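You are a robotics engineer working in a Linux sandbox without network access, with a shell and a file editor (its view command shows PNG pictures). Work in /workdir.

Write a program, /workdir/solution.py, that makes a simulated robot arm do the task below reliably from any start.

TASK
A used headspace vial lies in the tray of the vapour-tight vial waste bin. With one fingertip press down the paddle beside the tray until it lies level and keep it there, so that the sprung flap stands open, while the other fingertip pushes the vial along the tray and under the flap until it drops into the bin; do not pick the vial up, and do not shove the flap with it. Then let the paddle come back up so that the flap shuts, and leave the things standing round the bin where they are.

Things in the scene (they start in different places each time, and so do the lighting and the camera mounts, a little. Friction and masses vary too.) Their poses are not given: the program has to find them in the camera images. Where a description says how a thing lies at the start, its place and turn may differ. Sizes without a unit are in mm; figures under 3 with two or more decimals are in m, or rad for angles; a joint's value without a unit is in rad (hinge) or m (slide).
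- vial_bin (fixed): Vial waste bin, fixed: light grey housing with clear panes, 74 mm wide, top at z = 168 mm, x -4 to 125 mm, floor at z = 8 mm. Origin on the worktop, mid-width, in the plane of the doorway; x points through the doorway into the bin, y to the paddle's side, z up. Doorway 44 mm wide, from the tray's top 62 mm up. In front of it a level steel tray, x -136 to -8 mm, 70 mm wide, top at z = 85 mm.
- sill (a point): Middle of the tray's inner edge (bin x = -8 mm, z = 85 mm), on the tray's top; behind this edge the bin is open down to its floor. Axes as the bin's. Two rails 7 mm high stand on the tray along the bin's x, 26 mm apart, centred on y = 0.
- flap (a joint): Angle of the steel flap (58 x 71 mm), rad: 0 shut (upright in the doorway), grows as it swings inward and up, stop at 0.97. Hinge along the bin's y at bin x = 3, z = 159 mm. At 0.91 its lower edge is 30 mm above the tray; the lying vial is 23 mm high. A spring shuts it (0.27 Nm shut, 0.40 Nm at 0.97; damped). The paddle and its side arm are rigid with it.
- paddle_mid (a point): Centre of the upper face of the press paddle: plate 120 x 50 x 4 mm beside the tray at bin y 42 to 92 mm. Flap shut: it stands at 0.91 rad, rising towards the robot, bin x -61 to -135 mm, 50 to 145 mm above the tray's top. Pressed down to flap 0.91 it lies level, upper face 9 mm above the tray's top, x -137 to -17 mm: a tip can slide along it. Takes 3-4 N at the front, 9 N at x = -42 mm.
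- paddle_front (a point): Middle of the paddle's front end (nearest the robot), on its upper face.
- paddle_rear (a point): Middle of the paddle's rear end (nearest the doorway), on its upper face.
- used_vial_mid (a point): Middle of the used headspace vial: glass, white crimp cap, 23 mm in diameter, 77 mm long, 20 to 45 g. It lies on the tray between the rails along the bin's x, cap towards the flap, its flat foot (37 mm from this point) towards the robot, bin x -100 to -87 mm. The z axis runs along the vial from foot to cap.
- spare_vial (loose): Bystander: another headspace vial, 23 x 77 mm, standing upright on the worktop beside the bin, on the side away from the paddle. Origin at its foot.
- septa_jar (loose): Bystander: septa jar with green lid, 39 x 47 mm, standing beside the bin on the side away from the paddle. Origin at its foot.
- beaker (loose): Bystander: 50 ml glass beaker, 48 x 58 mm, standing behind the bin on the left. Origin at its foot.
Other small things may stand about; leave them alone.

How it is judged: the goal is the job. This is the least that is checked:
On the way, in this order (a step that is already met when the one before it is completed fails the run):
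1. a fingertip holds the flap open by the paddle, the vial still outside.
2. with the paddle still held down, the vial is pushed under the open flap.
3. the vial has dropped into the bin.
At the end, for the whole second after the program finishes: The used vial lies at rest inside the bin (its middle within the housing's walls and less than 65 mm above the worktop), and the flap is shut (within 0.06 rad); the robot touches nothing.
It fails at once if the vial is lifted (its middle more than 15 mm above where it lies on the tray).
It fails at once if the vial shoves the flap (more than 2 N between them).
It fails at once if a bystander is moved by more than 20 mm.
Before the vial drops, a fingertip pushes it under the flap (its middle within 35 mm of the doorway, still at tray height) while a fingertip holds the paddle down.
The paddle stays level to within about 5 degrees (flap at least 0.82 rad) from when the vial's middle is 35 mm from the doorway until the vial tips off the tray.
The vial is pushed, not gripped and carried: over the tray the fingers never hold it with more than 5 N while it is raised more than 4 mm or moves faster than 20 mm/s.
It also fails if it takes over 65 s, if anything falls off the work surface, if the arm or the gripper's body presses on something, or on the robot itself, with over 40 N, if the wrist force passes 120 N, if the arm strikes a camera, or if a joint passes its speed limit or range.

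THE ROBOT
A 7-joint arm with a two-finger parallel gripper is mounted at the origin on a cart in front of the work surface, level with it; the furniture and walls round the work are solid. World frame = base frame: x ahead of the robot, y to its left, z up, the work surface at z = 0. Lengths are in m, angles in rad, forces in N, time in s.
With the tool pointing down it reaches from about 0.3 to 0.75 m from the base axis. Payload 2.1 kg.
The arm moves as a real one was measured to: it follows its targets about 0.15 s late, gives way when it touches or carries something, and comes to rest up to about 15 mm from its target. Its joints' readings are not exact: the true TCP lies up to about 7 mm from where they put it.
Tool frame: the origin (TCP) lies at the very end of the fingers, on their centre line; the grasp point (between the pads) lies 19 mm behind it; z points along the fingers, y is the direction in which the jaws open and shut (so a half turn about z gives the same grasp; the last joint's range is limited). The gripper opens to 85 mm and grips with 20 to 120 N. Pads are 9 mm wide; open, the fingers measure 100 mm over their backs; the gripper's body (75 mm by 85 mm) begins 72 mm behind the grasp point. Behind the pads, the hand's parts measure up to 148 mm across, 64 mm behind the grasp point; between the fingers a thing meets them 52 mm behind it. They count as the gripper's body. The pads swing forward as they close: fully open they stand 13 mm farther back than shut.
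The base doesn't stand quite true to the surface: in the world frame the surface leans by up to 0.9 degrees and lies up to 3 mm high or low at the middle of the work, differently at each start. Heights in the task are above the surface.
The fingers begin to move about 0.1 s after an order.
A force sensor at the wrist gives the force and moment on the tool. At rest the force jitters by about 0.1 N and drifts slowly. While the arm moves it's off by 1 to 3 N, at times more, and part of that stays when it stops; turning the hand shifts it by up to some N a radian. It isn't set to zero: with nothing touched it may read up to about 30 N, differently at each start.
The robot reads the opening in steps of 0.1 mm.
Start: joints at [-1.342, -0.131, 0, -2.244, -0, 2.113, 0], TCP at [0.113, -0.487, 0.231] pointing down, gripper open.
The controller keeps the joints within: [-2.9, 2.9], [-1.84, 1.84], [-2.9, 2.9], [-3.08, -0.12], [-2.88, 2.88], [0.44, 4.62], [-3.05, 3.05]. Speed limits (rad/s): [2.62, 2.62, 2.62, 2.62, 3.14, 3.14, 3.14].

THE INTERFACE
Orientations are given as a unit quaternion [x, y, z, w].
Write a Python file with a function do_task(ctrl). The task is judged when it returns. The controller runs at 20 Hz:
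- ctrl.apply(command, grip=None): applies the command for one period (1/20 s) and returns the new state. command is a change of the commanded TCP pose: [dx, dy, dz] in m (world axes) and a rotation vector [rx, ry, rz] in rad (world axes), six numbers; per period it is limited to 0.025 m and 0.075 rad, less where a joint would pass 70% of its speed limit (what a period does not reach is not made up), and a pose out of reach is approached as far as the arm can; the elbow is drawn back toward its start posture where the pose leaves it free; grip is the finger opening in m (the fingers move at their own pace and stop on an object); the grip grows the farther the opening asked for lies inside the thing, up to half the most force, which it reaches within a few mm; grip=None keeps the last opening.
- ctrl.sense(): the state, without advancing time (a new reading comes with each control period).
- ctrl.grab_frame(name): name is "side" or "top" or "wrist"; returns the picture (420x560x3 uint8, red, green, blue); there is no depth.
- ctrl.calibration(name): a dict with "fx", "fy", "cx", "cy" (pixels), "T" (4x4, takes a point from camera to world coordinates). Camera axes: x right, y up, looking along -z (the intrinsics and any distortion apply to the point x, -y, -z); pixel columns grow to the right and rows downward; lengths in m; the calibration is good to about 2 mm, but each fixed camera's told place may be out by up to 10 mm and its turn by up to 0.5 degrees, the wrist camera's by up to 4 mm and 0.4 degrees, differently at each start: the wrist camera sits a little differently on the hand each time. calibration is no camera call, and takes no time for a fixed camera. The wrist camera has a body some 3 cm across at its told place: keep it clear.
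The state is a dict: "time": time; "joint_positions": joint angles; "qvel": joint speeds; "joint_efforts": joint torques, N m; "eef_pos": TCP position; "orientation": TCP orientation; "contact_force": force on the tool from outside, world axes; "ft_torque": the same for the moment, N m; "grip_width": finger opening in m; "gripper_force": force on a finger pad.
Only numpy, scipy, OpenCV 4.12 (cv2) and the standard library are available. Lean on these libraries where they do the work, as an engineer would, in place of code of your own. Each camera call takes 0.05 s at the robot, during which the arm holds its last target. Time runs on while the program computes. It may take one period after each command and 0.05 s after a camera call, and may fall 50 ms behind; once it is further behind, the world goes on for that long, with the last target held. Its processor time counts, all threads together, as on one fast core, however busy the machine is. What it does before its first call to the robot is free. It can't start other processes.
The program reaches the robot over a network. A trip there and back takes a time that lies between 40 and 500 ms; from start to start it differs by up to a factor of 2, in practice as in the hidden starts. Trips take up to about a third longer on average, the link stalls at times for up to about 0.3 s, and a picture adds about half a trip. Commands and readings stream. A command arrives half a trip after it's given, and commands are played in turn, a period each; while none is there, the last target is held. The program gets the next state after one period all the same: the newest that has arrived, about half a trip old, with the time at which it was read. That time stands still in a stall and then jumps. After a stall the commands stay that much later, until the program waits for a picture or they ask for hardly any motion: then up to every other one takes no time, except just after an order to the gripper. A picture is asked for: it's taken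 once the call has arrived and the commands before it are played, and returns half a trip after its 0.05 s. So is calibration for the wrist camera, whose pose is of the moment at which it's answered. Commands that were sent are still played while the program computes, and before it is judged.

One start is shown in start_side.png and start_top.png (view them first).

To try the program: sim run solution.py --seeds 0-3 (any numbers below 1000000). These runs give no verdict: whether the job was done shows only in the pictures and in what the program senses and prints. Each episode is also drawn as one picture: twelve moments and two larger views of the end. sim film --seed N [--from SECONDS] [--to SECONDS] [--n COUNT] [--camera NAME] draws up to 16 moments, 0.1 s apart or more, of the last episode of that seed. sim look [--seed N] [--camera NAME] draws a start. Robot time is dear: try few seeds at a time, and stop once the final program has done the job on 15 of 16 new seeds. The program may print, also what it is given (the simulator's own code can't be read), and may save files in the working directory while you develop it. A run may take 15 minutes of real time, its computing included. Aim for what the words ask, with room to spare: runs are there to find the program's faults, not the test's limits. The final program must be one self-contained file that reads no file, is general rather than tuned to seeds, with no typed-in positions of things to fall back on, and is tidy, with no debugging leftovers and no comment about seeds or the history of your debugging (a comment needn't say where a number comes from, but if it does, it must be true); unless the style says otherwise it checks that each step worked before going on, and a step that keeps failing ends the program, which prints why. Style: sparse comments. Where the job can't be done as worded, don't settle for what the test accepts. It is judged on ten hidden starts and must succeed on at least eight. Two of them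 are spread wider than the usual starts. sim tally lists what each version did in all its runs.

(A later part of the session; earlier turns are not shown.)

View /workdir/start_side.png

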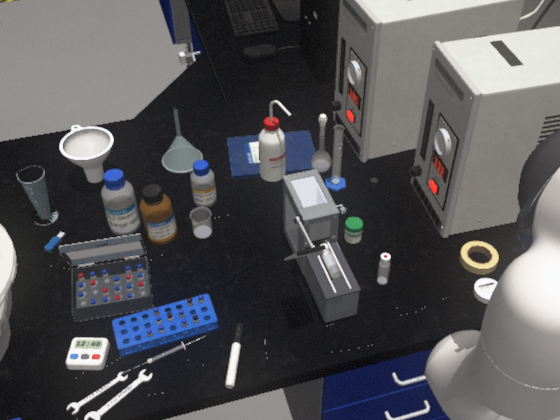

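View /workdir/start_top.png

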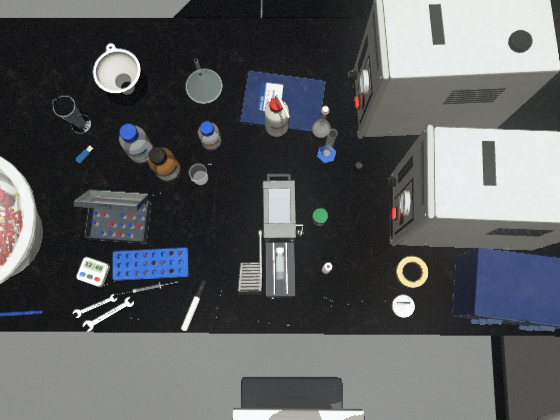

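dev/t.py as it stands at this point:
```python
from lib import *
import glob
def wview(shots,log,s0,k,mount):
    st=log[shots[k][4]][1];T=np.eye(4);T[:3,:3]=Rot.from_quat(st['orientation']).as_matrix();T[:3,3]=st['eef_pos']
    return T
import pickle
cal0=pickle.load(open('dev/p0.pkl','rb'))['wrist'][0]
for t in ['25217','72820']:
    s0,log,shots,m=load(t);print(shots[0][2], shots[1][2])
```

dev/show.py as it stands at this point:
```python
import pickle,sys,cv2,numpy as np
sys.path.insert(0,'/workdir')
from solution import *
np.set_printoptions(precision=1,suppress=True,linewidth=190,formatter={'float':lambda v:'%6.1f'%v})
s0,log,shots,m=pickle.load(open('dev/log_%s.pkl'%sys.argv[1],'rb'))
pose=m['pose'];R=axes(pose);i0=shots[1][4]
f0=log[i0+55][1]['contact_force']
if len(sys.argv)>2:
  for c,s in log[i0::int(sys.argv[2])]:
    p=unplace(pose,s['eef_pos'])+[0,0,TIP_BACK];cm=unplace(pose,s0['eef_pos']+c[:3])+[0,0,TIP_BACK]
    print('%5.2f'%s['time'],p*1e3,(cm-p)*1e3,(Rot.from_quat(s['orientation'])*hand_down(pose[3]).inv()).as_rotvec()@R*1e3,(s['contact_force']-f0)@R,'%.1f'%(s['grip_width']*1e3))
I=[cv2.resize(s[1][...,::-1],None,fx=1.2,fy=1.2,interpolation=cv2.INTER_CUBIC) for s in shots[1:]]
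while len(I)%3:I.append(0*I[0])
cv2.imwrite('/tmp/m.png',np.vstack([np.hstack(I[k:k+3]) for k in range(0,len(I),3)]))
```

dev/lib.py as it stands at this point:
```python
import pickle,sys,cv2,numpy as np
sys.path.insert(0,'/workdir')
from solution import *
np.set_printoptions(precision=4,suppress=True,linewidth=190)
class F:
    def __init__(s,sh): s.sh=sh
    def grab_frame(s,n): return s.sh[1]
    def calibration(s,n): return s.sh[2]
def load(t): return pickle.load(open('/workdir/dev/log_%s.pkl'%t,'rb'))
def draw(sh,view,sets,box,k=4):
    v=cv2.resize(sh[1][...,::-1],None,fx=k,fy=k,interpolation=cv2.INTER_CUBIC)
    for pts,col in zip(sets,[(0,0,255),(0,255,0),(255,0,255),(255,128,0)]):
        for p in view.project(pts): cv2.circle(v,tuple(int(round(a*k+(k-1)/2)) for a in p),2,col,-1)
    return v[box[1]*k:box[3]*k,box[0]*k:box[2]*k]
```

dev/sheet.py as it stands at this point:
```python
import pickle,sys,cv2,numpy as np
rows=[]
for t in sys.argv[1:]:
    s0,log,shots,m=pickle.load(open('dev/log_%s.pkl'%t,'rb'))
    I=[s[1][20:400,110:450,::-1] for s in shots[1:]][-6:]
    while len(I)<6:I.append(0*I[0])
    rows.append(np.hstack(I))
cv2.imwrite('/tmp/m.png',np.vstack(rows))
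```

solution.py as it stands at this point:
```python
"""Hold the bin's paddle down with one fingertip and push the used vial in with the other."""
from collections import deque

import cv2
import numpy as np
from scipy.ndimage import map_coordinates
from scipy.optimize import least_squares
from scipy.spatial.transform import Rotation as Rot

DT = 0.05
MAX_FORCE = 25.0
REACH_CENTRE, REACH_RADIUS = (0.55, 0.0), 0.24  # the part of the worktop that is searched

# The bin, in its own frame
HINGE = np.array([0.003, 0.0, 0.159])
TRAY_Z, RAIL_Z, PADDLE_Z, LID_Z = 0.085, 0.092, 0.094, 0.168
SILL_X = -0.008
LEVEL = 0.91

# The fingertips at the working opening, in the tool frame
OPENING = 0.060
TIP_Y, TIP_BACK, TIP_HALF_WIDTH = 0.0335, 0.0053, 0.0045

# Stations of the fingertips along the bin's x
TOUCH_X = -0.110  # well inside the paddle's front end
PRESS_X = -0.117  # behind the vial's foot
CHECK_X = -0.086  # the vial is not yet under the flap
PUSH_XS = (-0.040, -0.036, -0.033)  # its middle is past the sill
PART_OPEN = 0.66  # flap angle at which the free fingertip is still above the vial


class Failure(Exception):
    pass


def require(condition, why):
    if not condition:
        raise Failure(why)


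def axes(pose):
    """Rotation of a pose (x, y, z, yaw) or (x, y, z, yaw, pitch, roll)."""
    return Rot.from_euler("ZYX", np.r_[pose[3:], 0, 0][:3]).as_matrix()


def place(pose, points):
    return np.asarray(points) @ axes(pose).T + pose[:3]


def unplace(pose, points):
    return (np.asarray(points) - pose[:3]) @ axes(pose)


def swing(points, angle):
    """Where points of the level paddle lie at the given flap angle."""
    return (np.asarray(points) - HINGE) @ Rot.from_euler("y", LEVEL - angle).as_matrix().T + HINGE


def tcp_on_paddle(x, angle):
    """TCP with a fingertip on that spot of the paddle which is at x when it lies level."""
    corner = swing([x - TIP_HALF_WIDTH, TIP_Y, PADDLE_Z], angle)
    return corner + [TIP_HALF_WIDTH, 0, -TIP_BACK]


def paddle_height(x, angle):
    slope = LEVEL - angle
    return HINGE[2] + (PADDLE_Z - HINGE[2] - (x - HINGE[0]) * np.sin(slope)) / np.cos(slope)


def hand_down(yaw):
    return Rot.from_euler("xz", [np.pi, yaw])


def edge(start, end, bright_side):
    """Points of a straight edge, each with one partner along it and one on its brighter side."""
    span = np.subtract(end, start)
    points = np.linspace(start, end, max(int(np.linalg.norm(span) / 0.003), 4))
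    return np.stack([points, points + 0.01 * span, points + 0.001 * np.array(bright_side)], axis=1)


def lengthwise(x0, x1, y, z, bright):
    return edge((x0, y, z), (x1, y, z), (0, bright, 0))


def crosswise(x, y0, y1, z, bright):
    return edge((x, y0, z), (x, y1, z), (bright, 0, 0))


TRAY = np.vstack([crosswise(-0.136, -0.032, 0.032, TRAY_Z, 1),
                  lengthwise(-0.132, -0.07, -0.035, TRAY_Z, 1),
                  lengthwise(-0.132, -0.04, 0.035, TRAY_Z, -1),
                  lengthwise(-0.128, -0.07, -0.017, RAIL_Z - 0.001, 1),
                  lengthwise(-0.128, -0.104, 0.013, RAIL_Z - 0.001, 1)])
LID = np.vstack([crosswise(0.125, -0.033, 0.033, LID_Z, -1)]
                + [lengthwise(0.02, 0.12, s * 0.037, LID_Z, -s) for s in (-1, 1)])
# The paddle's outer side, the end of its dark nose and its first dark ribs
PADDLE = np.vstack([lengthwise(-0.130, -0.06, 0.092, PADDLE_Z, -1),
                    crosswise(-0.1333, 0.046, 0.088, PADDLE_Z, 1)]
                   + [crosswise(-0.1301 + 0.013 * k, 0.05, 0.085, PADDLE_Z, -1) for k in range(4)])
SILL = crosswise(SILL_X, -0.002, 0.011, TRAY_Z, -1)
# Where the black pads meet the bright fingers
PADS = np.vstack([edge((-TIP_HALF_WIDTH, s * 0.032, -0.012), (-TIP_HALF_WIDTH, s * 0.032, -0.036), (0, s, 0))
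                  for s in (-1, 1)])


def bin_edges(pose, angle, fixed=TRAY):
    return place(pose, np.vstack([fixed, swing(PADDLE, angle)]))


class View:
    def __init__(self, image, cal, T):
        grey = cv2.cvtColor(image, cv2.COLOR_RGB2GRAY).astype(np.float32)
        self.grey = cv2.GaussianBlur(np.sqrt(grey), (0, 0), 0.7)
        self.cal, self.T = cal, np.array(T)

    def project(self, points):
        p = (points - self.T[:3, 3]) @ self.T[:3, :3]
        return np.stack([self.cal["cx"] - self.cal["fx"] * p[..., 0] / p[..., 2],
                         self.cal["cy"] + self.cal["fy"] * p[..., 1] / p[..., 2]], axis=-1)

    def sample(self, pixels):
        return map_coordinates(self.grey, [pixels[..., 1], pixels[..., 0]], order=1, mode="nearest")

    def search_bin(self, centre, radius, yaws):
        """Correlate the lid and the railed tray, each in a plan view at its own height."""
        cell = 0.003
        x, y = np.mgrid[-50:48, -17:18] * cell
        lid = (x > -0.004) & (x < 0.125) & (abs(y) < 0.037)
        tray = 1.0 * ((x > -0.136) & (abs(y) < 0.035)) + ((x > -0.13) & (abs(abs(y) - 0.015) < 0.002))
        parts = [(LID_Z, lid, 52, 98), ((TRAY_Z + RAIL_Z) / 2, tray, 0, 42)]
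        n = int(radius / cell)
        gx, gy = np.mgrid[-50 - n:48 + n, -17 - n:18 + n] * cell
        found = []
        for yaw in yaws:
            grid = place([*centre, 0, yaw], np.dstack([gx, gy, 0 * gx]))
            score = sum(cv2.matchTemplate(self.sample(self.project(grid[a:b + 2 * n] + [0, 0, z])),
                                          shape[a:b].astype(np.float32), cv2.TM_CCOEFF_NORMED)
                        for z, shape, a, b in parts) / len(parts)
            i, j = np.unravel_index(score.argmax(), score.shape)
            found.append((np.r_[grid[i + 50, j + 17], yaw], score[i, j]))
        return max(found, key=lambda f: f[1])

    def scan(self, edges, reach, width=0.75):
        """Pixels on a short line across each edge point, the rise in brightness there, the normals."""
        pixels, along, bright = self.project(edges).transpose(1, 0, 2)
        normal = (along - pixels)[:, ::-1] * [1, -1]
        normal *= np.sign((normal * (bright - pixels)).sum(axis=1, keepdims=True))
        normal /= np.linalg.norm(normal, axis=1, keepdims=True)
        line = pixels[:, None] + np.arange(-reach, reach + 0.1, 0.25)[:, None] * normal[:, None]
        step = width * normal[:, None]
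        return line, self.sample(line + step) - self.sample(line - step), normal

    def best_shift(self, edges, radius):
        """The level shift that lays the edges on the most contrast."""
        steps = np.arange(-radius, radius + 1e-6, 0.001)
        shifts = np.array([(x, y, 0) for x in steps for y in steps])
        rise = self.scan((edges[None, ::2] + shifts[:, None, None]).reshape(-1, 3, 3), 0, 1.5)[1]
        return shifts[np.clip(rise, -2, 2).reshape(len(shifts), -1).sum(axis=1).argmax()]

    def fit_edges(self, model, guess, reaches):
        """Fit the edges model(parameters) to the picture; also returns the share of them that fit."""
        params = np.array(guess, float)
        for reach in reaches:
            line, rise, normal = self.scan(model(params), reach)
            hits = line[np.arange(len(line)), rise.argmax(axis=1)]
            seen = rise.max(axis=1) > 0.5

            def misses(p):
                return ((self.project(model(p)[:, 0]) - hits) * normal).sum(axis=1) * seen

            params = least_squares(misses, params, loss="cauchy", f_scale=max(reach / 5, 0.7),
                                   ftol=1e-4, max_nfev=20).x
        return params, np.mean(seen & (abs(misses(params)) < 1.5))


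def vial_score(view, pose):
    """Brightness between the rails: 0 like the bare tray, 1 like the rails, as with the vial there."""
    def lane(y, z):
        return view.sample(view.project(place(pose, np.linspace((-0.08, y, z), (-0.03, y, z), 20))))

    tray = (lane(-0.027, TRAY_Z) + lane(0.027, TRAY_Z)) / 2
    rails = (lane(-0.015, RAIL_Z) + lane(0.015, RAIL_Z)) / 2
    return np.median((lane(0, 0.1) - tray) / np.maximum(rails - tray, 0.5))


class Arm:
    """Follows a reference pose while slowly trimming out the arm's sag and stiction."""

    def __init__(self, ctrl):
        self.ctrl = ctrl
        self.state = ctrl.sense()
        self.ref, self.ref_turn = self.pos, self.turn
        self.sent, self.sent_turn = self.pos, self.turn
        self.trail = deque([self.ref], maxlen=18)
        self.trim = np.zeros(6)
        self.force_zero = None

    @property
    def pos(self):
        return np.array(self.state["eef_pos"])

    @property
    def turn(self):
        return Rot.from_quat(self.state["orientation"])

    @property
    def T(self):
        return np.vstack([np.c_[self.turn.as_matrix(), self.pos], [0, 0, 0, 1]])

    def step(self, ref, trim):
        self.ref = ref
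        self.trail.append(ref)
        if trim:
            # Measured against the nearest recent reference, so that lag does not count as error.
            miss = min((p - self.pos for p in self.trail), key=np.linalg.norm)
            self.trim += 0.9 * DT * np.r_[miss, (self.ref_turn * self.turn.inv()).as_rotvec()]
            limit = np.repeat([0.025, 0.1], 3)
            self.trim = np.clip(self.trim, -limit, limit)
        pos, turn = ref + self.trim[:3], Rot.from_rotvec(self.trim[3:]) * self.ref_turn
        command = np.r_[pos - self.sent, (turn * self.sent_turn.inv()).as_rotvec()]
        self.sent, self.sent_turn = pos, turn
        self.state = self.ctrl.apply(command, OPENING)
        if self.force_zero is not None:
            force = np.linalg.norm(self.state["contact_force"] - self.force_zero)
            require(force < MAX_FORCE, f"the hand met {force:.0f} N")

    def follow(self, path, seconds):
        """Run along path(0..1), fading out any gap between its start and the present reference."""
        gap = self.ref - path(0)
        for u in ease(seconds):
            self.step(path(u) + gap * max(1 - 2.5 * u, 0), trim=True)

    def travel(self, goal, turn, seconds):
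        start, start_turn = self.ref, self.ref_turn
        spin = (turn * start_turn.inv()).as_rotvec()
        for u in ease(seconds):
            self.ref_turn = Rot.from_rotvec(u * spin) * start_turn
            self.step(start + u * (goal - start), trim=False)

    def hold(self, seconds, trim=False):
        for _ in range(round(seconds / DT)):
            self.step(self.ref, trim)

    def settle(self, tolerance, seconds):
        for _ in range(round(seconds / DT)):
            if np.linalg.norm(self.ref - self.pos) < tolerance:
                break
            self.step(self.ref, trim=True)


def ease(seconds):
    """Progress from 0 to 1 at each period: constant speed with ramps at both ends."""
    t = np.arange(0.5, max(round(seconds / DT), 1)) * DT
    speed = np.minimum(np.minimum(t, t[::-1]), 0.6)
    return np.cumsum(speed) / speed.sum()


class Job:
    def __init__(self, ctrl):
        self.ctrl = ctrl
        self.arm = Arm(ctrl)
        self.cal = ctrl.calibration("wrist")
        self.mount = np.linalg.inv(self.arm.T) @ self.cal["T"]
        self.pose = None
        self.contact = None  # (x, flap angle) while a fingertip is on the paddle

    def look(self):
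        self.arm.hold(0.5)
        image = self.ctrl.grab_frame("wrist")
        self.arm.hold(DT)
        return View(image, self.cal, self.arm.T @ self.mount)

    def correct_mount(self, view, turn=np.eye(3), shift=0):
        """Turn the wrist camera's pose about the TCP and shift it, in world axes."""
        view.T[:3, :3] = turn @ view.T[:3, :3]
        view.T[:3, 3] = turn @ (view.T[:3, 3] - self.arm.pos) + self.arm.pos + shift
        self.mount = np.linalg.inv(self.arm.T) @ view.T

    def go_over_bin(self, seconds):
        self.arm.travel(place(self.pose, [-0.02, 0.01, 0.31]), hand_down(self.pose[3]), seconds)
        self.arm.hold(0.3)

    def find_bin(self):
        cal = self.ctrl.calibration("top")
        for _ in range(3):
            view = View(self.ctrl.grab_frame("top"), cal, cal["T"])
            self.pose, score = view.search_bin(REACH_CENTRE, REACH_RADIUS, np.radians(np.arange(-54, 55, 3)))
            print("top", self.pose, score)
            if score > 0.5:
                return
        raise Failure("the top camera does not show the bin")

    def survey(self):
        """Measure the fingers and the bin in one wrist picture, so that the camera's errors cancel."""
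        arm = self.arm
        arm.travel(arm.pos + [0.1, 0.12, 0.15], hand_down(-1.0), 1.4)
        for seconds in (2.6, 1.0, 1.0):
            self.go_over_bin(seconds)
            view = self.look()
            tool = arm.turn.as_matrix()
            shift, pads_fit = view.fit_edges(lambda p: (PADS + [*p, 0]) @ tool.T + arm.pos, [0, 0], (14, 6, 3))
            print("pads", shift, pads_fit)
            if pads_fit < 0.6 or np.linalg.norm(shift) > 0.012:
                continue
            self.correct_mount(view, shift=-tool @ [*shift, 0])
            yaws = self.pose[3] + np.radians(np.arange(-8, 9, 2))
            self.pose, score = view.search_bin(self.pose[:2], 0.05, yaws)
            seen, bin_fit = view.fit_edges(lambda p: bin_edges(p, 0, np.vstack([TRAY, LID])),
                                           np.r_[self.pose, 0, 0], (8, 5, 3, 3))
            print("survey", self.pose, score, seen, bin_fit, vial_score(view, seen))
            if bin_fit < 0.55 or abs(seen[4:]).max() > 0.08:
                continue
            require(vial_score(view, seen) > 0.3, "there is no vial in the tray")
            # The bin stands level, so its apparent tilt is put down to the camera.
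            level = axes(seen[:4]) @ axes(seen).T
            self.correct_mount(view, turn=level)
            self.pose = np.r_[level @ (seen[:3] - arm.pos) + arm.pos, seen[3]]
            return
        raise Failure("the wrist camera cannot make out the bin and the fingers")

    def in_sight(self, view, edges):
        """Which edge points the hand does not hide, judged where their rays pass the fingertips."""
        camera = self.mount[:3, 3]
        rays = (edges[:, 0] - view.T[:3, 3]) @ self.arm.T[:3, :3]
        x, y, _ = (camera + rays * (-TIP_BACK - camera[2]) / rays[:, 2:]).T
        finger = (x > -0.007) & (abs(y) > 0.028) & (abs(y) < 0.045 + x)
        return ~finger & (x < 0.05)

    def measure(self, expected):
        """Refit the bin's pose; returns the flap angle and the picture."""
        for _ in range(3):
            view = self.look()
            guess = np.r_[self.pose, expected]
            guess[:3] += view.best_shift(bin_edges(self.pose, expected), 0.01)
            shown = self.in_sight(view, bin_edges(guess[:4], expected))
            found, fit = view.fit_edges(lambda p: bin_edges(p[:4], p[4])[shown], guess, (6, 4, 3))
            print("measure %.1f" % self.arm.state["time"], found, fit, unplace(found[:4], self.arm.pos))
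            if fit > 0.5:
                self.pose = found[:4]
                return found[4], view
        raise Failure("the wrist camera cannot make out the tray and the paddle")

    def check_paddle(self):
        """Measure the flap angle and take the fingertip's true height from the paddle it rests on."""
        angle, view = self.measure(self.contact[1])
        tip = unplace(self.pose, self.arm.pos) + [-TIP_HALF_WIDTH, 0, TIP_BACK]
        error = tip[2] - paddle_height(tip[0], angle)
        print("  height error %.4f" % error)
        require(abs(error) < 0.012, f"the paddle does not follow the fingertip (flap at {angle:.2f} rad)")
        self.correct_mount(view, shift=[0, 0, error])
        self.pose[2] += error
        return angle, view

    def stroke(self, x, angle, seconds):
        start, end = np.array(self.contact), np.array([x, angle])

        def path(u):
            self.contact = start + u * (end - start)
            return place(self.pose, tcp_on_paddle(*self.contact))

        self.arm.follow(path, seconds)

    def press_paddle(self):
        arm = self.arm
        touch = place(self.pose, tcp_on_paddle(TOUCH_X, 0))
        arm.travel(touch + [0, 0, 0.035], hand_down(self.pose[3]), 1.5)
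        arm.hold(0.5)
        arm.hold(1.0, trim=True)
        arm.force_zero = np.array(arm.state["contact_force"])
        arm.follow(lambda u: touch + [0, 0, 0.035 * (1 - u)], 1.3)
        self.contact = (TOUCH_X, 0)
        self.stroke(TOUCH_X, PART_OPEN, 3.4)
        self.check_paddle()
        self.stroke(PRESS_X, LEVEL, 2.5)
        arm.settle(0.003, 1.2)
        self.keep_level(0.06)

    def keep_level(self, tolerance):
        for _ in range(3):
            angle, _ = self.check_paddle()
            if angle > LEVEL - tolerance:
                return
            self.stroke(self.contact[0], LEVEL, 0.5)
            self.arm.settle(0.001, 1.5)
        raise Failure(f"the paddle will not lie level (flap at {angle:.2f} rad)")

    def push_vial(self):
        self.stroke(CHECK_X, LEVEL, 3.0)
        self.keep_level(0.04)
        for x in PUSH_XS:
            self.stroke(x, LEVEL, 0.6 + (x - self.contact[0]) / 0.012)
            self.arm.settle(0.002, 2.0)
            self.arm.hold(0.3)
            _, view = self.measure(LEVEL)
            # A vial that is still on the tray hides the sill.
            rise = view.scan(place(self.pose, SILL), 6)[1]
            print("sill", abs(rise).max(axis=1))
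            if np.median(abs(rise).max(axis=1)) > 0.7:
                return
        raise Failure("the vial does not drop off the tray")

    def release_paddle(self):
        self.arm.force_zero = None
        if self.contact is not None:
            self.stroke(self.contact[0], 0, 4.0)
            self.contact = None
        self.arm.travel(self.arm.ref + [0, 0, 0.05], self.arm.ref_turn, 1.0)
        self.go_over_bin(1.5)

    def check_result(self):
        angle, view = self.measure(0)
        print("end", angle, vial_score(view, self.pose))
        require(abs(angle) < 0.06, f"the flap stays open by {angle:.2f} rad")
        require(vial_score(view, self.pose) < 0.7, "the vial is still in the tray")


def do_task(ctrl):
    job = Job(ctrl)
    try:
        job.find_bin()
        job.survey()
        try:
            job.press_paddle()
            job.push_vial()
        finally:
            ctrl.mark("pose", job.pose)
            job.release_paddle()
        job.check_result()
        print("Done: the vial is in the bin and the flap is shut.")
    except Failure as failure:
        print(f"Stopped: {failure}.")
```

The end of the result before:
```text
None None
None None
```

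```bash
cd /workdir; sed -i 's/        if s.shots and s.shots.*/        s.marks["cal_"+n]=c/' dev/hook.py
cat > dev/p2.py <<'E'
import pickle
def do_task(ctrl):
    s0=ctrl.sense();tag='%05d'%(int(abs(s0['contact_force'][0])*1e6)%100000)
    d={'cal_'+n:ctrl.calibration(n) for n in('wrist','top')}
    f='/workdir/dev/log_%s.pkl'%tag
    L=pickle.load(open(f,'rb'));L[3].update(d);pickle.dump(L,open(f,'wb'));print(tag,d['cal_wrist']['fx'],d['cal_wrist']['cx'])
E
sim run dev/p2.py --seeds 1-3 | grep -v peaks; sim run dev/p2.py --seeds 5-8| grep -v peaks
cat >> dev/lib.py <<'E'
def TT(st):
    T=np.eye(4);T[:3,:3]=Rot.from_quat(st['orientation']).as_matrix();T[:3,3]=st['eef_pos'];return T
def wrist(t,k):
    s0,log,shots,m=load(t);cal=m['cal_wrist'];T=TT(log[shots[k][4]][1])
    v=View(shots[k][1],cal,T@np.linalg.inv(TT(s0))@cal['T'])
    sf,g=v.fit_edges(lambda p:T[:3,3]+(PADS+[*p,0])@T[:3,:3].T,[0,0],(14,6,3));v.T[:3,3]-=T[:3,:3]@[*sf,0]
    return v,T,shots[k],m
E
cat > dev/t.py <<'E'
from lib import *
v,T,sh,m=wrist('25217',1)
q,sc=v.search_bin((.4867,.1208),.05,-.2094+np.radians(np.arange(-8,9,2)))
M=lambda p:bin_edges(p,0,np.vstack([TRAY,LID]))
p,g=v.fit_edges(M,np.r_[q,0,0],(8,5,3,3));print(q,p,g)
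cv2.imwrite('/tmp/m.png',np.hstack([draw(sh,v,[M(x)[:,0]],(180,20,440,380),3) for x in(q,p)]))
E
python3 dev/t.py
```

View /tmp/m.png

```text
seed 1: ran (1.47 s)
  printed:
    54007 381.31442317544247 277.549403186215
seed 2: ran (1.58 s)
  printed:
    55417 381.31442317544247 277.549403186215
seed 3: ran (1.61 s, 0.05 s of it while the program computed)
  printed:
    80317 381.31442317544247 277.549403186215
3 run
seed 5: ran (1.57 s)
  printed:
    66417 381.31442317544247 277.549403186215
seed 6: ran (1.56 s)
  printed:
    72820 381.31442317544247 277.549403186215
seed 7: ran (1.5 s)
  printed:
    25217 381.31442317544247 277.549403186215
seed 8: ran (1.56 s)
  printed:
    46220 381.31442317544247 277.549403186215
4 run
[ 0.4907  0.1107  0.     -0.2094] [ 0.4831  0.1205  0.0035 -0.1894  0.054   0.0511] 0.8571428571428571
```

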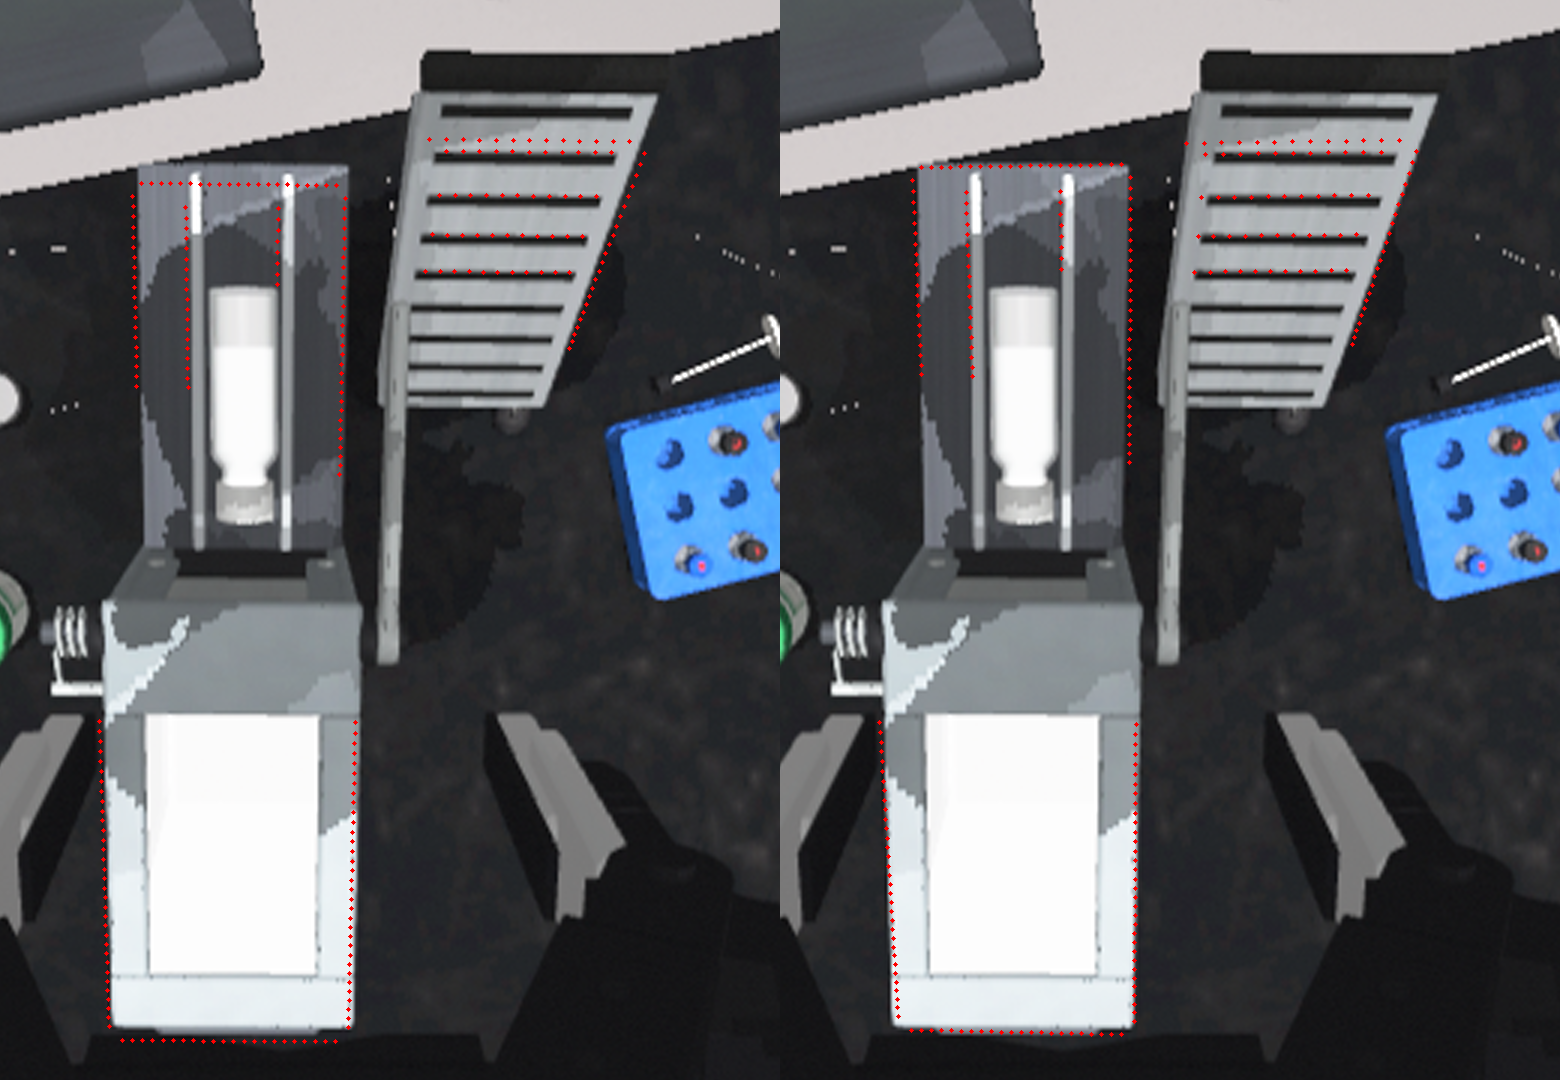

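```bash
cd /workdir; python3 - <<'E'
s=open('solution.py').read()
def rep(a,b):
    global s
    assert s.count(a)==1,a
    s=s.replace(a,b)
rep("TOUCH_X = -0.110  # well inside the paddle's front end\nPRESS_X = -0.117  # behind","PRESS_X = -0.116  # behind")
s=s.replace("TOUCH_X","PRESS_X")
rep("SILL = cross","PADDLE_REAR = crosswise(-0.017, 0.055, 0.09, PADDLE_Z, -1)\nSILL = cross")
rep('''def bin_edges(pose, angle, fixed=TRAY):
    return place(pose, np.vstack([fixed, swing(PADDLE, angle)]))
''','''SHUT_BIN = np.vstack([TRAY, LID, swing(np.vstack([PADDLE, PADDLE_REAR]), 0)])


def bin_edges(pose, angle):
    return place(pose, np.vstack([TRAY, swing(PADDLE, angle)]))
''')
rep("for s in (-1, 1)])\n\n\nSHUT_BIN","for s in (-1, 1)])\nSHUT_BIN")
rep('''def vial_score(''','''def fit_shut_bin(view, pose):
    """The bin's pose with its tilt. Several tilts are tried, as one rib looks like the next."""
    pose, _ = view.fit_edges(lambda p: place(p, np.vstack([TRAY, LID])), pose, (10, 5))
    fits = [view.fit_edges(lambda p: place(p, SHUT_BIN),
                           np.r_[place(pose, [-TRAY_Z * pitch, 0, 0]), pose[3], pitch, 0], (6, 4, 3))
            for pitch in (0, -0.035, 0.035)]
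    return max(fits, key=lambda f: f[1])


def fit_paddle(view, pose, angle, in_sight):
    """The bin's pose followed by the flap angle."""
    guess = np.r_[pose, angle]
    guess[:3] += view.best_shift(bin_edges(pose, angle), 0.011)
    shown = in_sight(bin_edges(guess[:4], angle))
    return view.fit_edges(lambda p: bin_edges(p[:4], p[4])[shown], guess, (6, 4, 3))


def vial_score(''')
rep('''            seen, bin_fit = view.fit_edges(lambda p: bin_edges(p, 0, np.vstack([TRAY, LID])),
                                           np.r_[self.pose, 0, 0], (8, 5, 3, 3))
''','''            seen, bin_fit = fit_shut_bin(view, self.pose)
''')
rep("if bin_fit < 0.55 or abs(seen[4:]).max() > 0.08","if bin_fit < 0.6 or abs(seen[4:]).max() > 0.05")
rep('''            guess = np.r_[self.pose, expected]
            guess[:3] += view.best_shift(bin_edges(self.pose, expected), 0.01)
            shown = self.in_sight(view, bin_edges(guess[:4], expected))
            found, fit = view.fit_edges(lambda p: bin_edges(p[:4], p[4])[shown], guess, (6, 4, 3))
''','''            fits = [fit_paddle(view, self.pose, expected + d, self.in_sight) for d in (0, -0.06, 0.05)]
            found, fit = max(fits, key=lambda f: f[1])
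''')
rep("if fit > 0.5:","if fit > 0.6:")
rep("def in_sight(self, view, edges)","def in_sight(self, edges)")
rep("rays = (edges[:, 0] - view.T[:3, 3]) @ self.arm.T[:3, :3]","rays = self.arm.turn.inv().apply(edges[:, 0] - self.arm.pos) - camera")
rep("[-0.02, 0.01, 0.31]","[-0.015, 0.01, 0.325]")
open('solution.py','w').write(s)
E
cat > dev/t.py <<'E'
from lib import *
import types,time
rng=np.random.default_rng(0)
for t in sys.argv[1:]:
    v,T,sh,m=wrist(t,1);p0=m['pose']
    q,sc=v.search_bin(p0[:2],.05,p0[3]+np.radians(np.arange(-8,9,2)))
    t0=time.process_time();p,g=fit_shut_bin(v,q);dt=time.process_time()-t0
    D=np.array([fit_shut_bin(v,q+rng.uniform(-1,1,4)*[.005,.004,.004,.025])[0]-p for _ in range(8)])
    print(t,p,'%.2f %.2fs'%(g,dt),'spread',abs(D).max(0))
    if t=='25217':continue
    lev=axes(p[:4])@axes(p).T;tool=T[:3,:3].T@lev@T[:3,:3]
    for k,a in ((2,.66),(3,.91),(4,.91),(5,.91),(6,0)):
        v,T,sh,m=wrist(t,k);mt=np.linalg.inv(T)@v.T;mt[:3]=tool@mt[:3];v.T=T@mt
        J=types.SimpleNamespace(mount=mt,arm=types.SimpleNamespace(pos=T[:3,3],turn=Rot.from_matrix(T[:3,:3])))
        go=lambda q:max([fit_paddle(v,q,a+d,lambda e:Job.in_sight(J,e)) for d in (0,-.06,.05)],key=lambda f:f[1])
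        f,g=go(p0);D=np.array([go(f[:4]+rng.uniform(-1,1,4)*[.009,.009,.006,.015])[0]-f for _ in range(6)])
        print('    ',k,f,'%.2f'%g,abs(D).max(0))
E
python3 dev/t.py 25217 54007 55417 80317 66417 72820 46220
```

```text
25217 [ 0.4864  0.1133  0.0024 -0.2085 -0.0193  0.0013] 0.94 0.06s spread [0.     0.     0.     0.0001 0.0002 0.0003]
54007 [ 0.5926  0.0259  0.0012  0.3381  0.0091 -0.0159] 0.94 0.06s spread [0.0001 0.     0.0001 0.0001 0.0004 0.0002]
     2 [0.5922 0.0353 0.0011 0.346  0.6752] 0.88 [0.     0.     0.0001 0.0003 0.0017]
     3 [0.5919 0.0357 0.0006 0.347  0.8965] 0.88 [0.     0.     0.     0.0002 0.0006]
     4 [0.5922 0.0354 0.0004 0.3484 0.9225] 0.99 [0.     0.     0.     0.0001 0.0003]
     5 [0.5921 0.0344 0.0001 0.3452 0.9311] 0.99 [0.     0.     0.     0.0001 0.0002]
     6 [0.5934 0.0312 0.0005 0.3351 0.0015] 1.00 [0.     0.     0.     0.0003 0.0004]
55417 [ 0.5744  0.0842 -0.0004 -0.3171 -0.0124  0.0008] 0.94 0.06s spread [0.     0.0001 0.0001 0.0001 0.0001 0.0005]
     2 [ 0.5724  0.0901 -0.0019 -0.3096  0.6704] 0.95 [0.0001 0.0001 0.0001 0.0009 0.0016]
     3 [ 0.5725  0.0909 -0.0018 -0.3092  0.9011] 0.98 [0.     0.0001 0.0001 0.0004 0.0006]
     4 [ 0.5727  0.0905 -0.0017 -0.31    0.9268] 0.96 [0.     0.     0.     0.0003 0.0006]
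     5 [ 0.572   0.0901 -0.0012 -0.3113  0.9539] 1.00 [0.     0.     0.     0.0002 0.0003]
     6 [ 0.5704  0.0851 -0.0011 -0.321   0.0017] 1.00 [0.     0.     0.     0.0003 0.0004]
80317 [ 0.5514  0.0409 -0.0011  0.0594 -0.0215 -0.0156] 0.95 0.06s spread [0.     0.     0.     0.0001 0.0001 0.0002]
     2 [ 0.5483  0.0498 -0.0038  0.0627  0.6592] 0.81 [0.     0.0001 0.0001 0.0007 0.0011]
     3 [ 0.549   0.0507 -0.004   0.0666  0.8893] 0.82 [0.0001 0.0001 0.0001 0.0008 0.0009]
     4 [ 0.549   0.0504 -0.0032  0.0667  0.936 ] 0.89 [0.     0.     0.     0.0004 0.0007]
     5 [ 0.5492  0.0498 -0.0026  0.0671  0.9571] 1.00 [0. 0. 0. 0. 0.]
     6 [ 0.5453  0.0454 -0.0012  0.0567  0.0101] 0.99 [0.     0.     0.     0.0003 0.0005]
66417 [ 0.5924  0.018  -0.0059 -0.1752 -0.0088 -0.0127] 0.91 0.05s spread [0.     0.     0.     0.0002 0.0002 0.0002]
     2 [ 0.5925  0.0263 -0.004  -0.1651  0.685 ] 0.97 [0.0001 0.     0.0002 0.0004 0.001 ]
     3 [ 0.5924  0.0266 -0.0043 -0.1647  0.8768] 0.97 [0.     0.     0.     0.0003 0.0005]
     4 [ 0.5929  0.0264 -0.0037 -0.1644  0.9333] 0.98 [0.     0.0001 0.     0.0006 0.0008]
     5 [ 0.5923  0.026  -0.0031 -0.1642  0.9224] 1.00 [0.     0.     0.     0.0003 0.0003]
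     6 [ 0.5908  0.0223 -0.0048 -0.1767  0.0115] 1.00 [0.     0.     0.     0.0002 0.0004]
72820 [ 0.6097 -0.048   0.0048 -0.0999  0.0019 -0.0209] 1.00 0.06s spread [0.     0.     0.     0.0001 0.0001 0.0001]
     2 [ 0.611  -0.0379  0.0048 -0.0904  0.6263] 0.98 [0.     0.     0.0001 0.0003 0.0004]
     3 [ 0.6105 -0.0374  0.0041 -0.0898  0.8665] 0.99 [0.     0.     0.0001 0.0001 0.001 ]
     4 [ 0.611  -0.0379  0.0046 -0.0901  0.9416] 0.92 [0.     0.     0.0001 0.0004 0.0007]
     5 [ 0.6103 -0.0387  0.0046 -0.0924  0.9115] 1.00 [0.     0.0001 0.     0.0006 0.0005]
     6 [ 0.6106 -0.0415  0.0042 -0.1034  0.0039] 1.00 [0.     0.     0.0001 0.0004 0.0011]
46220 [ 0.5515  0.1562  0.0009  0.2124 -0.002  -0.014 ] 0.97 0.06s spread [0.     0.     0.     0.0001 0.0002 0.0003]
     2 [0.5498 0.1633 0.0002 0.2191 0.6378] 0.97 [0.     0.     0.     0.0002 0.0004]
     3 [ 0.5493  0.1637 -0.0005  0.2201  0.863 ] 0.97 [0.     0.     0.0001 0.0004 0.0007]
     4 [ 0.5499  0.1635 -0.0001  0.2198  0.9411] 0.92 [0.     0.     0.0001 0.0004 0.0009]
     5 [0.5495 0.1629 0.0001 0.2187 0.9228] 0.97 [0.     0.     0.     0.0001 0.0002]
     6 [0.5502 0.1601 0.0004 0.2091 0.004 ] 0.99 [0.     0.     0.     0.0001 0.0003]
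```

```bash
cd /workdir; python3 - <<'E'
import re
s=open('solution.py').read()
s=re.sub(r'\n +print\("(top|pads|survey|measure|  height|sill|end).*','',s)
def rep(a,b):
    global s
    assert s.count(a)==1,a
    s=s.replace(a,b)
rep('''            ctrl.mark("pose", job.pose)\n''','')
rep('''                self.pose = found[:4]
''','''                self.pose = found[:4]
                x, y, _ = 1000 * (unplace(self.pose, self.arm.pos) - [0, TIP_Y, 0])
                print(f"Flap at {found[4]:.2f} rad, pushing fingertip at x {x:.0f}, y {y:.0f} mm.")
''')
rep("self.pose, score = view.search_bin(self.pose[:2]","self.pose, _ = view.search_bin(self.pose[:2]")
rep("        return angle, view\n\n    def stroke","        return angle\n\n    def stroke")
rep("angle, _ = self.check_paddle()","angle = self.check_paddle()")
open('solution.py','w').write(s)
h=open('dev/hook.py').read()
h+='''
_rel=Job.release_paddle
def _r(self):
    _CC.mark('pose',self.pose);_rel(self)
Job.release_paddle=_r
'''
open('dev/hook.py','w').write(h)
E
cat solution.py dev/hook.py > dev/run.py; sim run dev/run.py --seeds 7 | tee /tmp/o
(cat solution.py dev/hook.py; echo "PUSH_XS=(-0.054,-0.040)") > dev/run2.py;  sim run dev/run2.py --seeds 4 | tee -a /tmp/o
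python3 dev/sheet.py $(grep -oP 'log \K\d+' /tmp/o); sim film --seed 7 --from 9 --to 35 --camera side
```

View /tmp/m.png

```text
seed 7: ran (37.17 s, 0.17 s of it while the program computed)
  peaks (forces smoothed over 0.04 s; joint_speed as a share of its limit): {'wrist_N': 4.75, 'joint_speed': 0.19}
  printed:
    Flap at 0.65 rad, pushing fingertip at x -130, y -5 mm.
    Flap at 0.89 rad, pushing fingertip at x -117, y -1 mm.
    Flap at 0.93 rad, pushing fingertip at x -88, y 3 mm.
    Flap at 0.90 rad, pushing fingertip at x -38, y 1 mm.
    Flap at 0.01 rad, pushing fingertip at x -19, y -18 mm.
    Done: the vial is in the bin and the flap is shut.
    log 25217
seed 7 drawn, picture: /workdir/pics/film_18_7.png
1 run
seed 4: ran (40.21 s, 0.33 s of it while the program computed)
  peaks (forces smoothed over 0.04 s; joint_speed as a share of its limit): {'wrist_N': 4.73, 'joint_speed': 0.24}
  printed:
    Flap at 0.66 rad, pushing fingertip at x -127, y -1 mm.
    Flap at 0.88 rad, pushing fingertip at x -117, y -0 mm.
    Flap at 0.92 rad, pushing fingertip at x -87, y 3 mm.
    Flap at 0.93 rad, pushing fingertip at x -54, y -1 mm.
    Flap at 0.92 rad, pushing fingertip at x -40, y -1 mm.
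    Flap at 0.00 rad, pushing fingertip at x -24, y -24 mm.
    Done: the vial is in the bin and the flap is shut.
    log 00781
seed 4 drawn, picture: /workdir/pics/film_19_4.png
1 run
picture: /workdir/pics/part_0_7.png
```

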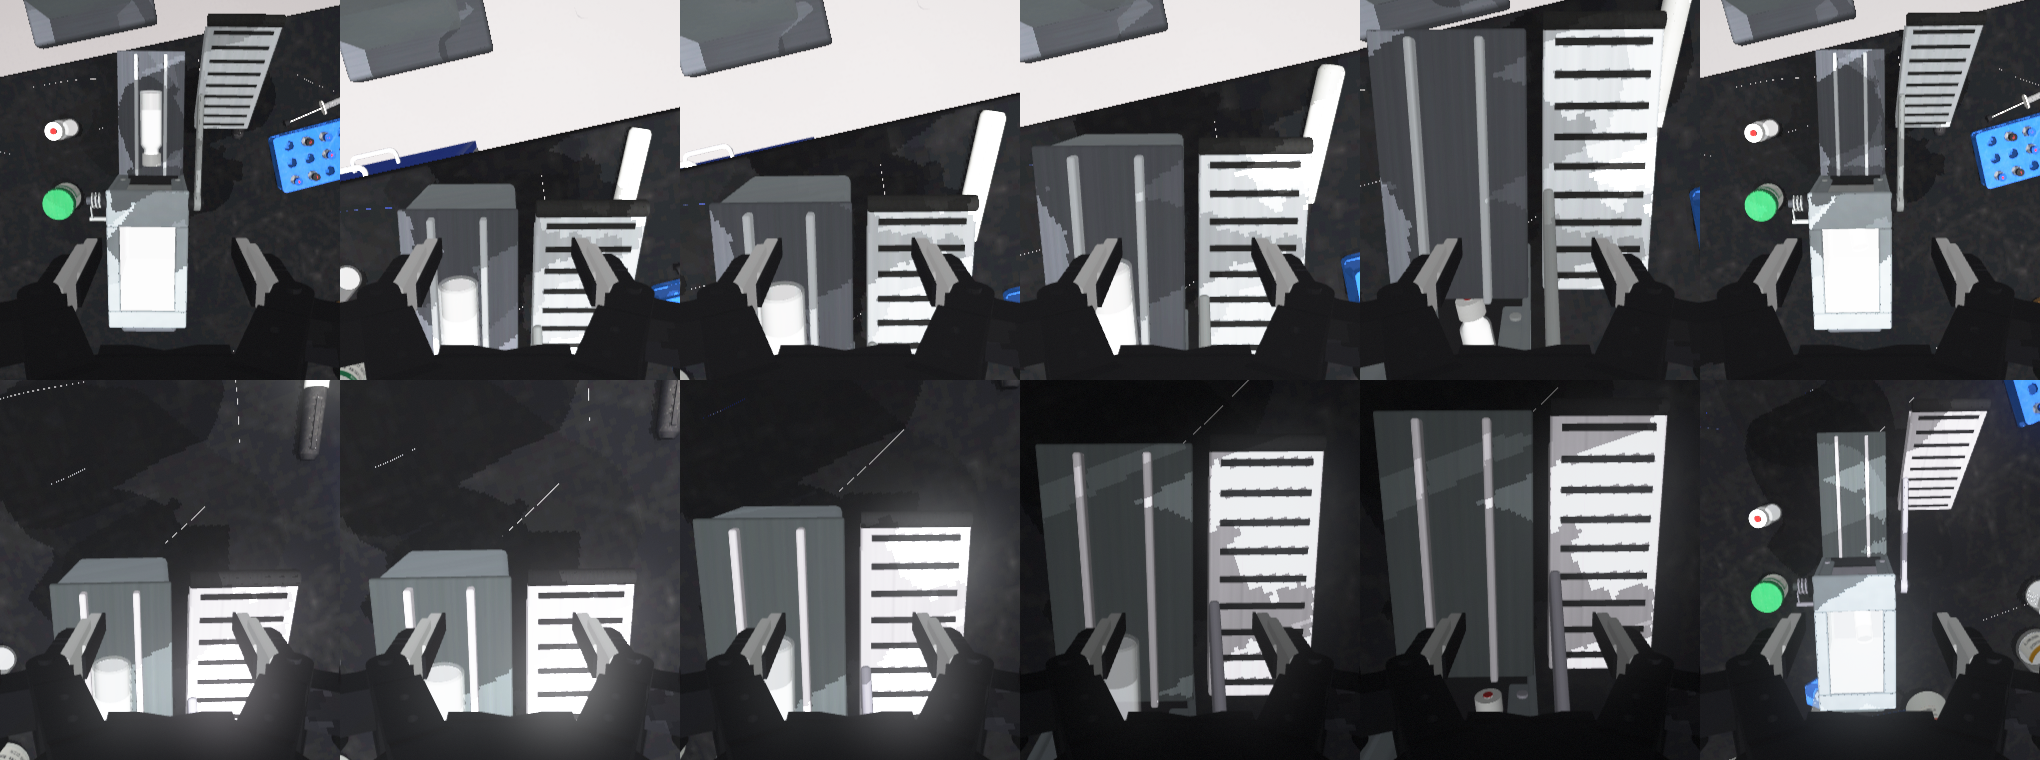

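```bash
cd /workdir; cat > dev/t.py <<'E'
from lib import *
for t,ks in (('00781',(5,6)),('25217',(5,))):
  v,T,sh,m=wrist(t,1);p0=m['pose']
  q,sc=v.search_bin(p0[:2],.05,p0[3]+np.radians(np.arange(-8,9,2)));p,g=fit_shut_bin(v,q);print(g,vial_score(v,p))
  lev=axes(p[:4])@axes(p).T;tool=T[:3,:3].T@lev@T[:3,:3]
  for k in ks:
    v,T,sh,m=wrist(t,k);mt=np.linalg.inv(T)@v.T;mt[:3]=tool@mt[:3];v.T=T@mt
    f,g=fit_paddle(v,p0,.91,lambda e:np.ones(len(e),bool));print(t,k,g,abs(v.scan(place(f[:4],SILL),6)[1]).max(1))
E
python3 dev/t.py; python3 dev/show.py 25217 8 | sed -n 12,62p
```

View /workdir/pics/part_0_7.png

```text
0.9422382671480144 1.1350864
00781 5 0.9943820224719101 [0.2249 0.2155 0.4723 1.2998]
00781 6 1.0 [1.3663 1.305  1.2838 1.3218]
0.9350180505415162 1.8754213
25217 5 0.8820224719101124 [1.6884 2.3722 2.5629 2.4236]
10.23 [-123.7   25.5  220.5] [   5.1    3.3   -4.8] [   4.7  -11.6  -10.0] [  -0.2    0.2    0.7] 60.0
10.63 [-122.8   26.2  217.4] [   2.1    3.5   -7.8] [   5.0  -11.3   -9.8] [  -0.2   -0.4    1.3] 60.0
11.03 [-125.0   26.7  210.8] [   0.7    3.5  -13.7] [   1.4   -5.4   -9.3] [   0.3   -0.3    1.2] 60.0
11.37 [-128.3   27.2  200.1] [   1.4    3.3  -16.0] [  -0.3   -1.7   -8.9] [  -0.2   -0.3    1.0] 60.0
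11.83 [-130.1   27.9  190.6] [   1.7    2.9  -19.5] [   0.3   -0.9   -8.9] [  -0.2   -0.3    1.1] 60.0
12.23 [-132.2   28.2  180.1] [   3.2    2.7  -22.2] [   0.7   -0.5   -8.9] [  -0.2    0.2    1.4] 60.0
12.63 [-133.6   28.5  167.1] [   5.2    2.2  -22.4] [   0.8    0.7   -8.6] [  -0.6    0.5    1.3] 60.0
13.03 [-133.6   28.8  154.0] [   7.0    1.7  -22.2] [   1.3    0.6   -8.7] [  -1.0    0.5    1.6] 60.0
13.43 [-132.6   29.1  140.9] [   7.2    1.1  -15.8] [   1.8    0.3   -8.6] [  -0.9    0.4    1.5] 60.0
13.83 [-130.8   29.2  130.1] [   5.4    0.8   -5.3] [   1.7    0.4   -8.6] [  -1.1    0.8    1.6] 60.0
14.83 [-130.0   29.2  127.5] [   4.7    0.9   -3.3] [   1.1    0.2   -8.4] [  -1.3    0.5    1.2] 60.0
15.22 [-130.0   29.2  127.2] [   6.2    2.4   -7.8] [   1.3   -0.3   -8.5] [  -1.0    0.7    1.4] 60.0
15.63 [-128.9   29.4  122.5] [   8.1    5.0   -9.8] [   0.1   -0.8   -8.8] [  -1.2   -0.2    1.6] 60.0
16.03 [-126.7   29.7  115.0] [   8.7    5.8   -8.9] [  -1.6   -1.8   -9.1] [  -1.1   -1.1    2.0] 60.0
16.43 [-124.5   29.9  108.4] [   9.5    6.9   -8.5] [  -1.3   -2.7  -10.2] [  -0.8   -1.4    1.8] 60.0
16.83 [-122.1   30.1  102.2] [  10.4    8.2   -7.8] [  -2.2   -1.3  -12.0] [  -0.9   -1.9    1.8] 60.0
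17.23 [-118.9   31.6   96.5] [   8.4    8.0   -3.5] [  -2.2   -0.0  -13.4] [  -1.0   -2.0    2.0] 60.0
17.63 [-117.4   33.0   94.8] [   7.2    7.1   -1.8] [  -2.1    0.7  -13.1] [  -1.2   -2.1    1.9] 60.0
18.39 [-117.2   33.6   95.0] [   7.0    6.5   -2.0] [  -1.5    0.4  -12.4] [  -1.4   -2.0    1.9] 60.0
18.79 [-117.2   33.6   95.0] [   9.1    6.8   -2.8] [  -1.5    0.4  -12.4] [  -1.3   -2.0    1.8] 60.0
19.19 [-115.8   34.4   94.1] [  12.6    6.3   -2.9] [  -1.0    0.4  -13.1] [  -1.7   -1.2    1.1] 60.0
19.59 [-111.2   36.2   93.2] [  13.2    4.4   -2.7] [   0.5   -0.1  -16.7] [  -2.3   -0.5    1.4] 60.0
19.99 [-106.6   37.0   92.5] [  13.7    2.9   -2.2] [   1.4    0.1  -22.0] [  -2.6   -0.1    1.6] 60.0
20.39 [-101.9   37.3   92.4] [  13.9    1.7   -2.3] [   2.7   -0.4  -20.7] [  -2.5    0.1    1.5] 60.0
20.79 [ -97.1   37.3   92.4] [  14.1    0.8   -2.4] [   3.8   -1.2  -15.7] [  -2.4    0.2    1.8] 60.0
21.19 [ -92.3   37.3   92.3] [  12.7   -0.1   -2.4] [   4.5   -2.2  -11.6] [  -2.7   -0.1    2.1] 60.0
21.59 [ -89.3   37.2   91.9] [  10.1   -0.6   -2.0] [   4.4   -2.5   -9.2] [  -2.7    0.1    1.7] 60.0
22.35 [ -88.9   37.2   91.8] [   9.9   -0.7   -1.9] [   4.2   -2.5   -8.4] [  -2.6    0.2    1.8] 60.0
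22.75 [ -88.8   37.2   91.9] [  12.8   -1.6   -1.7] [   4.2   -2.7   -8.2] [  -2.6    0.2    1.6] 60.0
23.15 [ -85.0   36.8   92.2] [  14.0   -2.0   -1.6] [   5.0   -4.5   -8.5] [  -2.8    0.5    1.7] 60.0
23.55 [ -79.4   36.4   92.5] [  12.9   -2.3   -1.5] [   5.9   -6.7   -8.6] [  -3.0    0.2    1.6] 60.0
23.95 [ -74.0   36.3   92.8] [  12.1   -2.8   -1.2] [   6.9   -9.0   -8.6] [  -2.9   -0.1    1.5] 60.0
24.35 [ -68.3   36.4   93.2] [  11.2   -3.5   -1.2] [   8.2  -11.6   -8.5] [  -2.8   -0.1    2.1] 60.0
24.75 [ -62.6   36.6   93.4] [  10.3   -4.3   -1.2] [   9.0  -13.2   -8.4] [  -3.1   -0.2    2.2] 60.0
25.15 [ -57.8   36.3   93.8] [  10.3   -4.6   -1.5] [   6.3   -9.4   -8.1] [  -3.2    0.2    2.2] 60.0
25.55 [ -53.1   35.8   94.0] [  10.3   -4.6   -1.7] [   3.4   -5.4   -8.1] [  -3.2    0.0    2.5] 60.0
25.95 [ -48.3   35.3   94.1] [  10.4   -4.4   -1.9] [   1.5   -2.7   -8.1] [  -3.5    0.3    2.3] 60.0
26.35 [ -43.6   34.9   94.2] [  10.1   -4.2   -2.1] [   0.4   -1.2   -8.2] [  -3.3    0.3    2.7] 60.0
26.75 [ -39.5   34.7   94.0] [   7.5   -3.9   -2.0] [  -0.6    0.0   -8.0] [  -3.5    0.3    3.2] 60.0
27.15 [ -38.3   34.6   93.7] [   6.4   -3.9   -1.7] [  -1.3    1.1   -7.8] [  -3.3    0.2    2.7] 60.0
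27.55 [ -38.3   34.6   93.7] [   6.4   -3.9   -1.7] [  -1.3    1.1   -7.8] [  -3.5    0.4    2.6] 60.0
28.31 [ -38.3   34.6   93.7] [   3.9   -3.9   -0.3] [  -1.3    1.1   -7.8] [  -3.5    0.5    2.5] 60.0
28.71 [ -38.4   34.6   93.7] [  -2.4   -4.1    4.7] [  -1.4    1.3   -7.8] [  -3.3    0.7    3.1] 60.0
29.11 [ -40.2   34.6   95.0] [  -7.2   -4.5    9.7] [  -3.6    5.2   -5.8] [  -2.7    0.1    2.7] 60.0
29.51 [ -45.0   34.7  101.3] [  -8.2   -5.0   10.1] [  -5.4    8.7   -0.6] [  -2.2    0.4    2.5] 60.0
29.91 [ -49.5   34.4  108.7] [  -9.4   -5.0    9.4] [  -1.8    3.2    3.9] [  -1.7    0.1    2.2] 60.0
30.31 [ -53.9   34.1  115.7] [ -10.3   -4.9    9.3] [   0.6   -1.0    7.5] [  -1.6    0.2    2.9] 60.0
30.71 [ -58.2   33.9  122.9] [ -10.6   -4.8    9.3] [   1.4   -2.9    2.6] [  -0.9    0.6    2.3] 60.0
31.11 [ -61.9   33.7  130.4] [ -10.7   -4.7    9.4] [   1.4   -3.8   -3.0] [  -0.3    0.5    2.1] 60.0
31.51 [ -64.7   33.5  138.2] [ -10.8   -4.6    9.0] [   1.3   -4.2   -6.9] [   0.1    0.5    2.0] 60.0
31.91 [ -66.4   33.3  145.7] [ -11.1   -4.4    4.5] [   2.0   -5.8   -9.4] [   0.8    0.7    1.9] 60.0
```

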